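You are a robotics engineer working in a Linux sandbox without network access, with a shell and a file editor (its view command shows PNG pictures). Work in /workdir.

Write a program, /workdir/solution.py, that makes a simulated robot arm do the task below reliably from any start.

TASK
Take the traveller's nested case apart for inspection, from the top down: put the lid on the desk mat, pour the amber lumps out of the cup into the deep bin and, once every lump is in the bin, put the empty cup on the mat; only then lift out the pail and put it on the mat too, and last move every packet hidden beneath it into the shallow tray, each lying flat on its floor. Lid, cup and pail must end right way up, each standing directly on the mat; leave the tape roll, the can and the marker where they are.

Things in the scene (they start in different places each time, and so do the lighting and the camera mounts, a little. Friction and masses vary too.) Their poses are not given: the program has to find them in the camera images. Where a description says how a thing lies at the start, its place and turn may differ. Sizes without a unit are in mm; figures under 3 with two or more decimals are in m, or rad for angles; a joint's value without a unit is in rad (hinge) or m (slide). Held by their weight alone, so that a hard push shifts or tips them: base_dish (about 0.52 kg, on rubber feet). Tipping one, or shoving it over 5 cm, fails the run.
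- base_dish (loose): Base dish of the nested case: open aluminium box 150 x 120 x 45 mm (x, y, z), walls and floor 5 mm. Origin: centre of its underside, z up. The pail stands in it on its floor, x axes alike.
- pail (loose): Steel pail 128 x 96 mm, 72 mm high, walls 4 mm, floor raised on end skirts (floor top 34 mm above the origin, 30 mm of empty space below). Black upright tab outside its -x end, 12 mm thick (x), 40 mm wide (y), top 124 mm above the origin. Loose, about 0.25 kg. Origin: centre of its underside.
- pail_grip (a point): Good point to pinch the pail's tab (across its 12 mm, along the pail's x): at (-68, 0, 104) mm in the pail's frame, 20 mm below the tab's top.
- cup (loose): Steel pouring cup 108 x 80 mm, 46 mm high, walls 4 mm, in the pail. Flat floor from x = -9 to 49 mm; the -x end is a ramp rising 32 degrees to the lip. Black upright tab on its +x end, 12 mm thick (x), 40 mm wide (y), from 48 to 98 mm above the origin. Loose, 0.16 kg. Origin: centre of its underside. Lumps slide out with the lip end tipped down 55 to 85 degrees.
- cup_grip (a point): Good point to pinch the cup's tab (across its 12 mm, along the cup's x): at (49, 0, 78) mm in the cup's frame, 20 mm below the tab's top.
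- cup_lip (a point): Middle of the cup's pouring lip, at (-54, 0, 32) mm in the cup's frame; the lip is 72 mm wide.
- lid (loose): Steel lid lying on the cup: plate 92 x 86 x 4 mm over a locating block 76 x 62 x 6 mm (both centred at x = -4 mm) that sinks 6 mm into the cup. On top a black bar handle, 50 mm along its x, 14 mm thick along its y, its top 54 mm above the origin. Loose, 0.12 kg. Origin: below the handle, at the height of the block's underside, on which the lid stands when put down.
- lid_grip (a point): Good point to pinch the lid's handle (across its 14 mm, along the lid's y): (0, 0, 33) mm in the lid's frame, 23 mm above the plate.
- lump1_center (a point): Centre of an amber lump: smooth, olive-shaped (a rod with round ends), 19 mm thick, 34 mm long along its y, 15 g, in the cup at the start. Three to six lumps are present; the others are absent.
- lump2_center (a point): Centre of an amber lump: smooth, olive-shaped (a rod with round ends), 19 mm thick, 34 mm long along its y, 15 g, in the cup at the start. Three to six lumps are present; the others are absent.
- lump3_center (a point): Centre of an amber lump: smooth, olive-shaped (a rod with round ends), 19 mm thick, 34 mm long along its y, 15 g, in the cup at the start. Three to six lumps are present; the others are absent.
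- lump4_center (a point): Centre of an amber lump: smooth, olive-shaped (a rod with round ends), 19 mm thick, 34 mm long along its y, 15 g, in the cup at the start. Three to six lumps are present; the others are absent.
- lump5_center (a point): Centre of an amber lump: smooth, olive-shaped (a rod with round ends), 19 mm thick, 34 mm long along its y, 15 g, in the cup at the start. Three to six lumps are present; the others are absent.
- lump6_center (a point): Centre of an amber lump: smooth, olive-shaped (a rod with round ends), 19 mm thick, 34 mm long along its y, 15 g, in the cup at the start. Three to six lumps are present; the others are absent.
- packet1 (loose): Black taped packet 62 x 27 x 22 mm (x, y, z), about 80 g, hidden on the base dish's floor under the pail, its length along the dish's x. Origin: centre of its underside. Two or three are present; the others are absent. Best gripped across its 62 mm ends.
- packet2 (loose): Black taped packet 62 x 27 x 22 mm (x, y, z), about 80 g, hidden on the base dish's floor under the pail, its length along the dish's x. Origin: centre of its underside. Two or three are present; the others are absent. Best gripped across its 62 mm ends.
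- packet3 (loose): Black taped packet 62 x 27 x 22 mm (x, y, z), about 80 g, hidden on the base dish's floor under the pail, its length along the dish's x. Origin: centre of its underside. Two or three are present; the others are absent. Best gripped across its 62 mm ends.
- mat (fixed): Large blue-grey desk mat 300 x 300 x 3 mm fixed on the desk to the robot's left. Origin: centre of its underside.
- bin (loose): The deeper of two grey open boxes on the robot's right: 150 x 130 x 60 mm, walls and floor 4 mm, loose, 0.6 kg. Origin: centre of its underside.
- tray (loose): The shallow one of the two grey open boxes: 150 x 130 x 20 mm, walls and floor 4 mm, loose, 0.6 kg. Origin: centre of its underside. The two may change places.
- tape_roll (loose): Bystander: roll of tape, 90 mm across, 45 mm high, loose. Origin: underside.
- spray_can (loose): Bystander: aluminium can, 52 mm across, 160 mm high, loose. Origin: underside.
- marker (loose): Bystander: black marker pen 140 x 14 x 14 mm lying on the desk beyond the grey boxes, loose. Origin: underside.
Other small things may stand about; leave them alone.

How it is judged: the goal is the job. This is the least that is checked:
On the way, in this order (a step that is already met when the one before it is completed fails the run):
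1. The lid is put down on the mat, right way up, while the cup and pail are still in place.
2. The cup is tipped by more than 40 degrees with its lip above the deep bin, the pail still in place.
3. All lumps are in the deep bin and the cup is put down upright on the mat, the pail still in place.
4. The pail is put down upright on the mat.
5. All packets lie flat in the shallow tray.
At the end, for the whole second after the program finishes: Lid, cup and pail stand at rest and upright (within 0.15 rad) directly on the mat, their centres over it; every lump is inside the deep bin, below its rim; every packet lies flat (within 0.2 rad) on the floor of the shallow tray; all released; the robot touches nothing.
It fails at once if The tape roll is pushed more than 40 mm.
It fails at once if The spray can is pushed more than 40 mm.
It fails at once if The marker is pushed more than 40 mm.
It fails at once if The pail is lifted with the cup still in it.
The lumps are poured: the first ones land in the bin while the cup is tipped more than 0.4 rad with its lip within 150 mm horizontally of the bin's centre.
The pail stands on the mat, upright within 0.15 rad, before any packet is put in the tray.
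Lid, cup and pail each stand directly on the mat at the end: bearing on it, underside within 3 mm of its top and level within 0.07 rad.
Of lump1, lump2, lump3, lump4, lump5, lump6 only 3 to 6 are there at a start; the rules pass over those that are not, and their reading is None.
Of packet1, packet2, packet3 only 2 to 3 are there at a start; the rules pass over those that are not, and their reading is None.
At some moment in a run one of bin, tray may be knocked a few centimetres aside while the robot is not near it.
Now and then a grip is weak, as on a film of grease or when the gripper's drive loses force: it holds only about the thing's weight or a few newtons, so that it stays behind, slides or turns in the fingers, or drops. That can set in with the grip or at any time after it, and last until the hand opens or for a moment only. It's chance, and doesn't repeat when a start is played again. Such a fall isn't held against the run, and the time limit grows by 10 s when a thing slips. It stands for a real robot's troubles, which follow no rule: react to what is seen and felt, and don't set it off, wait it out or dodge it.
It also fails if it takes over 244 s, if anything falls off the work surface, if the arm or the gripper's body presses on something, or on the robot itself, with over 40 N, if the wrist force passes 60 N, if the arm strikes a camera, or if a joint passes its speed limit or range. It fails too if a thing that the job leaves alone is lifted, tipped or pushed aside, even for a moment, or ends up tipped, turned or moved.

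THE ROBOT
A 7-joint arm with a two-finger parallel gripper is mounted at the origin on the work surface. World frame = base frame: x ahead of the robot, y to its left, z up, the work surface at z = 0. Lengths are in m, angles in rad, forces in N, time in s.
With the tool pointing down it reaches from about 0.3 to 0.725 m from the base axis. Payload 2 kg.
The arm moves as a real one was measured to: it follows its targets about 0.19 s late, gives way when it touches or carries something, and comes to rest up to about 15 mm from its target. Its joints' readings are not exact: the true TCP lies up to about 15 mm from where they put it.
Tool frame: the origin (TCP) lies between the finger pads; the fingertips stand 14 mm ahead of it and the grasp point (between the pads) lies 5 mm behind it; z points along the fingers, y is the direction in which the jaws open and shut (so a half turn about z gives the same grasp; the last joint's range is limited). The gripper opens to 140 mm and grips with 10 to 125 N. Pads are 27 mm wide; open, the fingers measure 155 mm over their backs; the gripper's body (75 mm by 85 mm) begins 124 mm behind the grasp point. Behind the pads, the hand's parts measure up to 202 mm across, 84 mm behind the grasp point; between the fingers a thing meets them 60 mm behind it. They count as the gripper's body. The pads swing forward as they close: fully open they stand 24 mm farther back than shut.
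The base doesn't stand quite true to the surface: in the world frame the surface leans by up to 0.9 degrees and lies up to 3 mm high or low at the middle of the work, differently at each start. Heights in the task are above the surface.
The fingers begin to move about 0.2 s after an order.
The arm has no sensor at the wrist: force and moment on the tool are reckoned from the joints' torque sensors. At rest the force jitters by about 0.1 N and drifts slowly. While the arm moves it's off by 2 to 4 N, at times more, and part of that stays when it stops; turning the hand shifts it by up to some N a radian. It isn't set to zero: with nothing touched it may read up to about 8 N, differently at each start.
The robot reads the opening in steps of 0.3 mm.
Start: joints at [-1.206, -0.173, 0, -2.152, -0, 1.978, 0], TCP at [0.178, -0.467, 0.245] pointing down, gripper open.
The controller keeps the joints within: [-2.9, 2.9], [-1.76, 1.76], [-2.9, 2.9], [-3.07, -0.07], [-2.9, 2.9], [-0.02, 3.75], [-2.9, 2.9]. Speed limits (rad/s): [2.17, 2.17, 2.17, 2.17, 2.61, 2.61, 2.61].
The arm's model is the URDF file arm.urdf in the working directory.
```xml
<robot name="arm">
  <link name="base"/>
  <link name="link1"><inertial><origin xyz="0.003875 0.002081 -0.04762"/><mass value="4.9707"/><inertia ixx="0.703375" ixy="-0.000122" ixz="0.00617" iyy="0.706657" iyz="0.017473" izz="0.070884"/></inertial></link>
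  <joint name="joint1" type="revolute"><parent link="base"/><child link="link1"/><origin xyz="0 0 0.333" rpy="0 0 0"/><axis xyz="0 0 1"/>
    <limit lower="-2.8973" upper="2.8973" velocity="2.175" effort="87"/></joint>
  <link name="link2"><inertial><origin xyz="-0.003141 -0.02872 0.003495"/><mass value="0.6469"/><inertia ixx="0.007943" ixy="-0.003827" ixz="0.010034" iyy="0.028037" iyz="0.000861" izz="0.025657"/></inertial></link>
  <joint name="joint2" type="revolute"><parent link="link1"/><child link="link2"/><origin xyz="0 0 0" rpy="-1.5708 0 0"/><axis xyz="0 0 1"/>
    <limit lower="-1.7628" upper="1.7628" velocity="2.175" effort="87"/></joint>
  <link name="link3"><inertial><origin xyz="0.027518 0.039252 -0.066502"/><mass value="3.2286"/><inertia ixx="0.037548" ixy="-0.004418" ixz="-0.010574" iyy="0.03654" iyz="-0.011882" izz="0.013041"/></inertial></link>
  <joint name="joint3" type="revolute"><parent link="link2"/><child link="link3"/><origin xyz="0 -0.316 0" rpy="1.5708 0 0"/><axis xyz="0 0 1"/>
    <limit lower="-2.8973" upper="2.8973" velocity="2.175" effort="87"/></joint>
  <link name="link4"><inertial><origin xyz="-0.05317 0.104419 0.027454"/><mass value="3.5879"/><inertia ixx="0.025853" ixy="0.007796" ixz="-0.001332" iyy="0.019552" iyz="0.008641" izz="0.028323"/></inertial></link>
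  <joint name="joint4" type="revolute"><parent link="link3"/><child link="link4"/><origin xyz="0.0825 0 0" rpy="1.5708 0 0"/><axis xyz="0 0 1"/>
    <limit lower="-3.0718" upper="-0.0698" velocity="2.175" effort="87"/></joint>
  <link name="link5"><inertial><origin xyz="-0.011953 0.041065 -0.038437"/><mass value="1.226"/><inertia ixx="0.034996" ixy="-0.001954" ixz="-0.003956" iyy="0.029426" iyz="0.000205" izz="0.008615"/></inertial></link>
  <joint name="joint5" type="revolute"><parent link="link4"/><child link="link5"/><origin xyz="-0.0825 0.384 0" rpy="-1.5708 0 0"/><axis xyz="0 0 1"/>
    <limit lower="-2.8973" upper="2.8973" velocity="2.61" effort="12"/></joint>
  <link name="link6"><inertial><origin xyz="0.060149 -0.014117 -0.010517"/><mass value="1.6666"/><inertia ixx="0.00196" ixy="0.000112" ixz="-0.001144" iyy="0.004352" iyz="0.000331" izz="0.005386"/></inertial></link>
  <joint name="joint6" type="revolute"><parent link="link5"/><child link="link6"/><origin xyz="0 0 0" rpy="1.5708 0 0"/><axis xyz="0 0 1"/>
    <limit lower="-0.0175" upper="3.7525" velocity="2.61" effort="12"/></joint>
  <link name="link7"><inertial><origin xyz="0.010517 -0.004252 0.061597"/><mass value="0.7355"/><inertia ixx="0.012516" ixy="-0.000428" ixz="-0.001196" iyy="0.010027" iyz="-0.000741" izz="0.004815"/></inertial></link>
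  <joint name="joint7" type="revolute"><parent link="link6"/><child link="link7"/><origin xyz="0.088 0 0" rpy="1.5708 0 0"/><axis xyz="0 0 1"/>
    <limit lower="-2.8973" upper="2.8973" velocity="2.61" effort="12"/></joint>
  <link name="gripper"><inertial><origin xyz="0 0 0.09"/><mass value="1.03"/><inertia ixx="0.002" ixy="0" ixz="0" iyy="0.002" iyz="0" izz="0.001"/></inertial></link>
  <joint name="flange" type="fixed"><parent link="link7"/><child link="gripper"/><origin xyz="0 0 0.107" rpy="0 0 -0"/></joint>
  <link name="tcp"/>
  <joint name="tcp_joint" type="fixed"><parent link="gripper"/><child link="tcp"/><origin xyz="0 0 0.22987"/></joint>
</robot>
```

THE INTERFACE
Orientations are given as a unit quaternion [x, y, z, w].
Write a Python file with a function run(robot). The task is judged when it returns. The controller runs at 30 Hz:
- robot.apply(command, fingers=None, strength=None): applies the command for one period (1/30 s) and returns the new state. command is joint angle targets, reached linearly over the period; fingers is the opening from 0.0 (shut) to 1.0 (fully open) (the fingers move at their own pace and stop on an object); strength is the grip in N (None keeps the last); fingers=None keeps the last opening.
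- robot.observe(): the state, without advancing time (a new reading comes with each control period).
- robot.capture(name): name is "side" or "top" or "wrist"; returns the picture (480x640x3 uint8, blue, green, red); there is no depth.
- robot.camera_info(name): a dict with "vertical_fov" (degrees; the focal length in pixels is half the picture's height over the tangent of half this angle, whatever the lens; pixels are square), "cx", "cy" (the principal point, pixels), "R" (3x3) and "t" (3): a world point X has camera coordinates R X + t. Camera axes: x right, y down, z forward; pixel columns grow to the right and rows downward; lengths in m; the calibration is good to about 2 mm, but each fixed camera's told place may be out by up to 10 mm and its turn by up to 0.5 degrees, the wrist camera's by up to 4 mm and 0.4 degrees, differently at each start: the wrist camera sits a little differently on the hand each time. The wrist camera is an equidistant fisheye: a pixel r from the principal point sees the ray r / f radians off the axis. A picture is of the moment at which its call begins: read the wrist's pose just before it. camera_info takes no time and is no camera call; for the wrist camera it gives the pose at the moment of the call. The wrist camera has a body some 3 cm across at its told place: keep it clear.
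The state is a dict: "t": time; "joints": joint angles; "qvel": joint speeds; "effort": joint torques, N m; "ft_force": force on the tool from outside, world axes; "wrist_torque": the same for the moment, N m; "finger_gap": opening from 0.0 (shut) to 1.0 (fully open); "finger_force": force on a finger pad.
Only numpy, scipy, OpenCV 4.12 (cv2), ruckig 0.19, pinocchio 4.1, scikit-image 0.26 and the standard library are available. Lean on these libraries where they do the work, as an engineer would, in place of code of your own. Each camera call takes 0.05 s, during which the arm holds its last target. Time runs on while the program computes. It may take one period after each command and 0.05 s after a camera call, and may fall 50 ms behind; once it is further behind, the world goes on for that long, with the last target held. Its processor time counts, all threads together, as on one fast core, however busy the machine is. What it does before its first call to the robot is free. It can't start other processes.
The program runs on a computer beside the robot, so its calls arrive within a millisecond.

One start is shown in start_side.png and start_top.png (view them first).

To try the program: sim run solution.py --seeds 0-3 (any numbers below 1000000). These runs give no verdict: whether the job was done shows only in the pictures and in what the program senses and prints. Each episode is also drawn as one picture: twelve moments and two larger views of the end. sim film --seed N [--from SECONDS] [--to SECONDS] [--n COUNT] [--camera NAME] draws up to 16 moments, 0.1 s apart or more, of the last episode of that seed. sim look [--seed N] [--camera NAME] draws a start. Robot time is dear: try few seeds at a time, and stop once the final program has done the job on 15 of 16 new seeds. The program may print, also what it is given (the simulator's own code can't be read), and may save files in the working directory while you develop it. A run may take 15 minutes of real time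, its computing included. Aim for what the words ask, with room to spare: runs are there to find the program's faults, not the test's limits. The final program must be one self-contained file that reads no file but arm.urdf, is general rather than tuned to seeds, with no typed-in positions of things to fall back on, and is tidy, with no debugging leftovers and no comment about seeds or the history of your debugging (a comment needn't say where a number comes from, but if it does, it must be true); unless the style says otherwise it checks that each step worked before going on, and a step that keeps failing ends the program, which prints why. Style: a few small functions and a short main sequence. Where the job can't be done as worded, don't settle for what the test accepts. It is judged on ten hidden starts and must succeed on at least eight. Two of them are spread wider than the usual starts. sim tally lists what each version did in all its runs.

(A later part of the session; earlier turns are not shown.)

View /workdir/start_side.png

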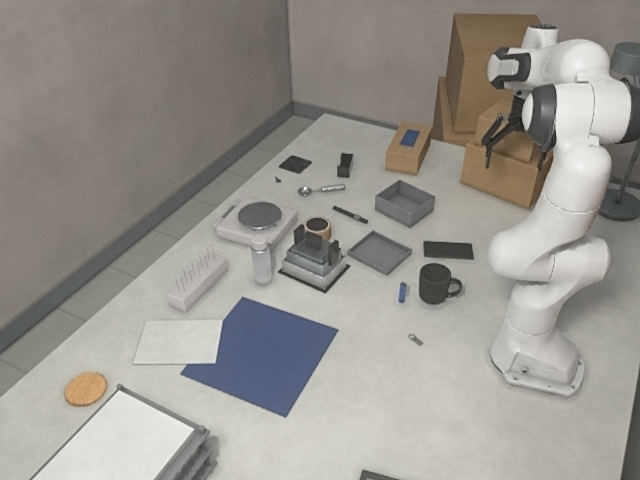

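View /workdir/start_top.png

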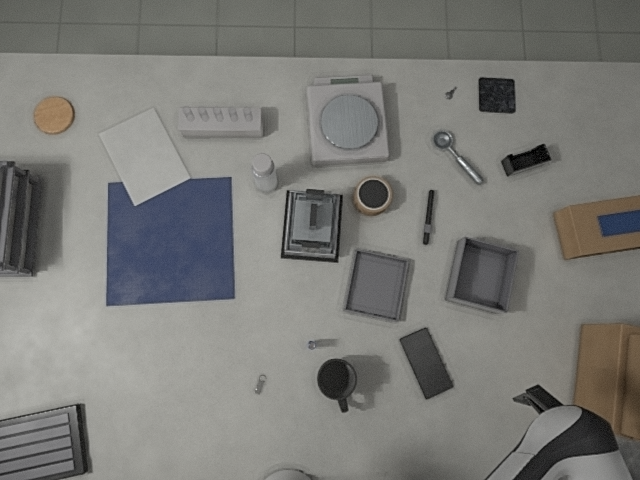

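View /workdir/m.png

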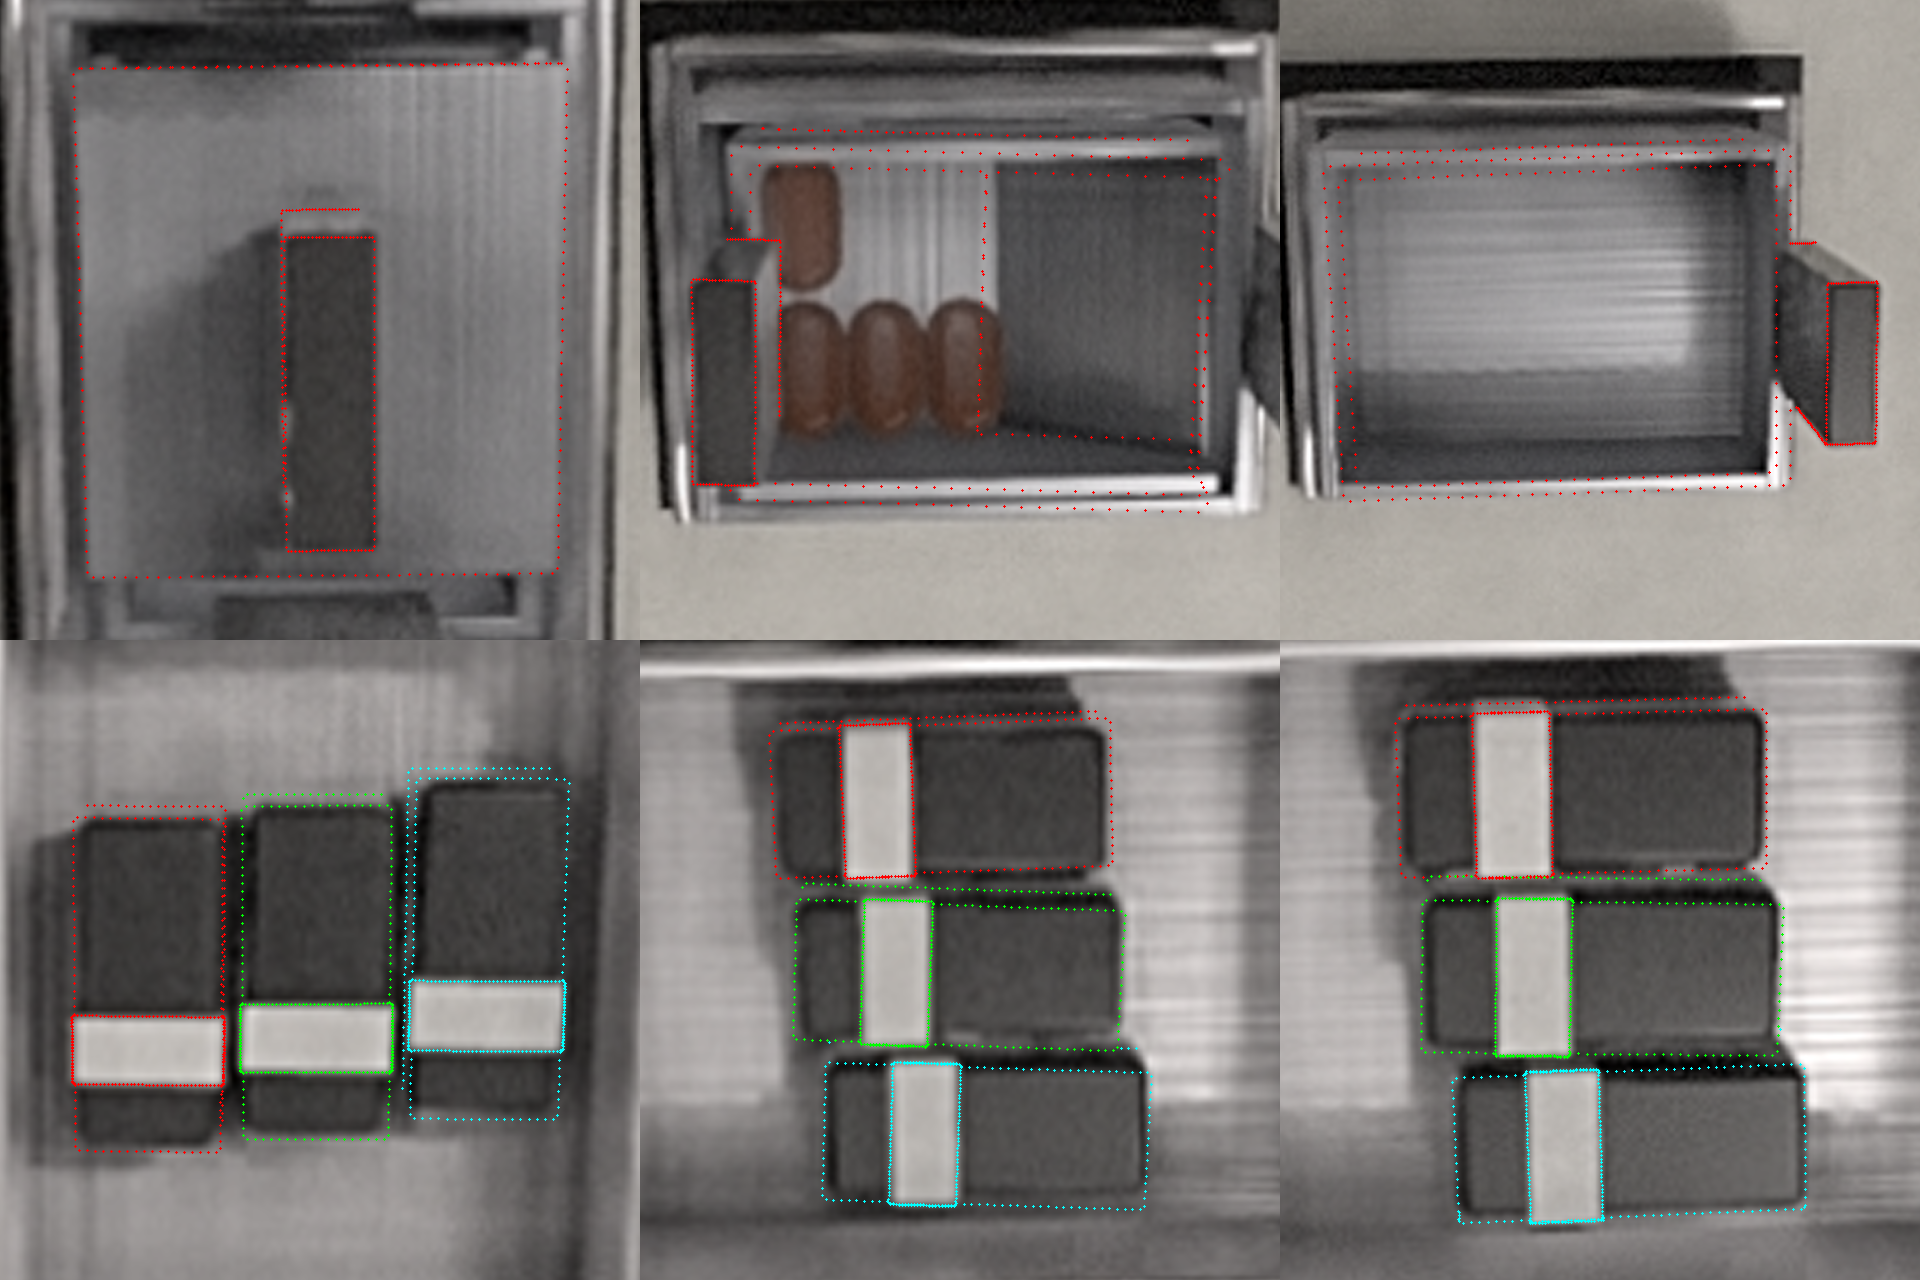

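```bash
cd /workdir; cat > t10.py <<'E'
exec(open('ld.py').read())
ims=[]
for p in sorted(glob.glob('d/start*')):
    d=pickle.load(open(p,'rb'));top=View(*d['top']);h,s,v=cv2.split(top.colours())
    m=(abs(h-225)<30)&(s>.2);b=blobs(m);im=top.image.copy();im[m]=(255,0,0);ims.append(cv2.resize(im,(400,300)))
    print([len(x) for x in b[:3]],np.percentile(h[b[0][:,1],b[0][:,0]],[1,50,99]),np.percentile(s[b[0][:,1],b[0][:,0]],[1,50,99]))
sheet(ims,5)
E
python t10.py
```

View /workdir/m.png

```text
[16371, 601, 1] [221.9234 223.2901 225.333 ] [0.2394 0.393  0.4272]
[15301, 651] [220.2606 221.668  223.2515] [0.2411 0.4044 0.4218]
[16088, 784, 1] [222.297  224.0424 226.3558] [0.2301 0.3824 0.4302]
[15049, 368] [222.8202 224.1257 226.1551] [0.2397 0.4253 0.4491]
[15521, 733] [222.9119 224.5482 226.2847] [0.2398 0.4239 0.4488]
[15419, 527] [217.5636 219.1441 221.9832] [0.2343 0.414  0.4629]
[15479, 576] [219.8962 221.1622 222.9704] [0.2369 0.4029 0.4298]
[15228, 360, 1] [221.93   223.5779 225.2286] [0.2388 0.4128 0.4398]
[15457, 675] [222.9806 224.5224 226.1293] [0.2334 0.4065 0.4279]
[15831, 725, 2] [222.5282 224.0202 225.95  ] [0.2433 0.4635 0.4938]
[12169, 782] [223.2213 224.7163 226.5847] [0.2297 0.3766 0.4111]
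[15603, 480] [222.4271 223.999  225.6618] [0.2403 0.4473 0.4798]
[14831, 539] [221.7649 223.6773 225.6185] [0.223  0.3443 0.388 ]
[16197, 6, 4] [223.3532 225.0863 226.7699] [0.2358 0.426  0.4721]
[13676, 651, 1] [220.8054 222.7499 225.2364] [0.2307 0.3987 0.4287]
[15011, 415] [219.792  221.6701 223.7946] [0.2314 0.3494 0.3966]
[15944, 408, 1] [222.6862 224.8102 226.2301] [0.2354 0.4306 0.4557]
[15558, 353] [221.5354 222.8855 225.1457] [0.2297 0.3508 0.3967]
```

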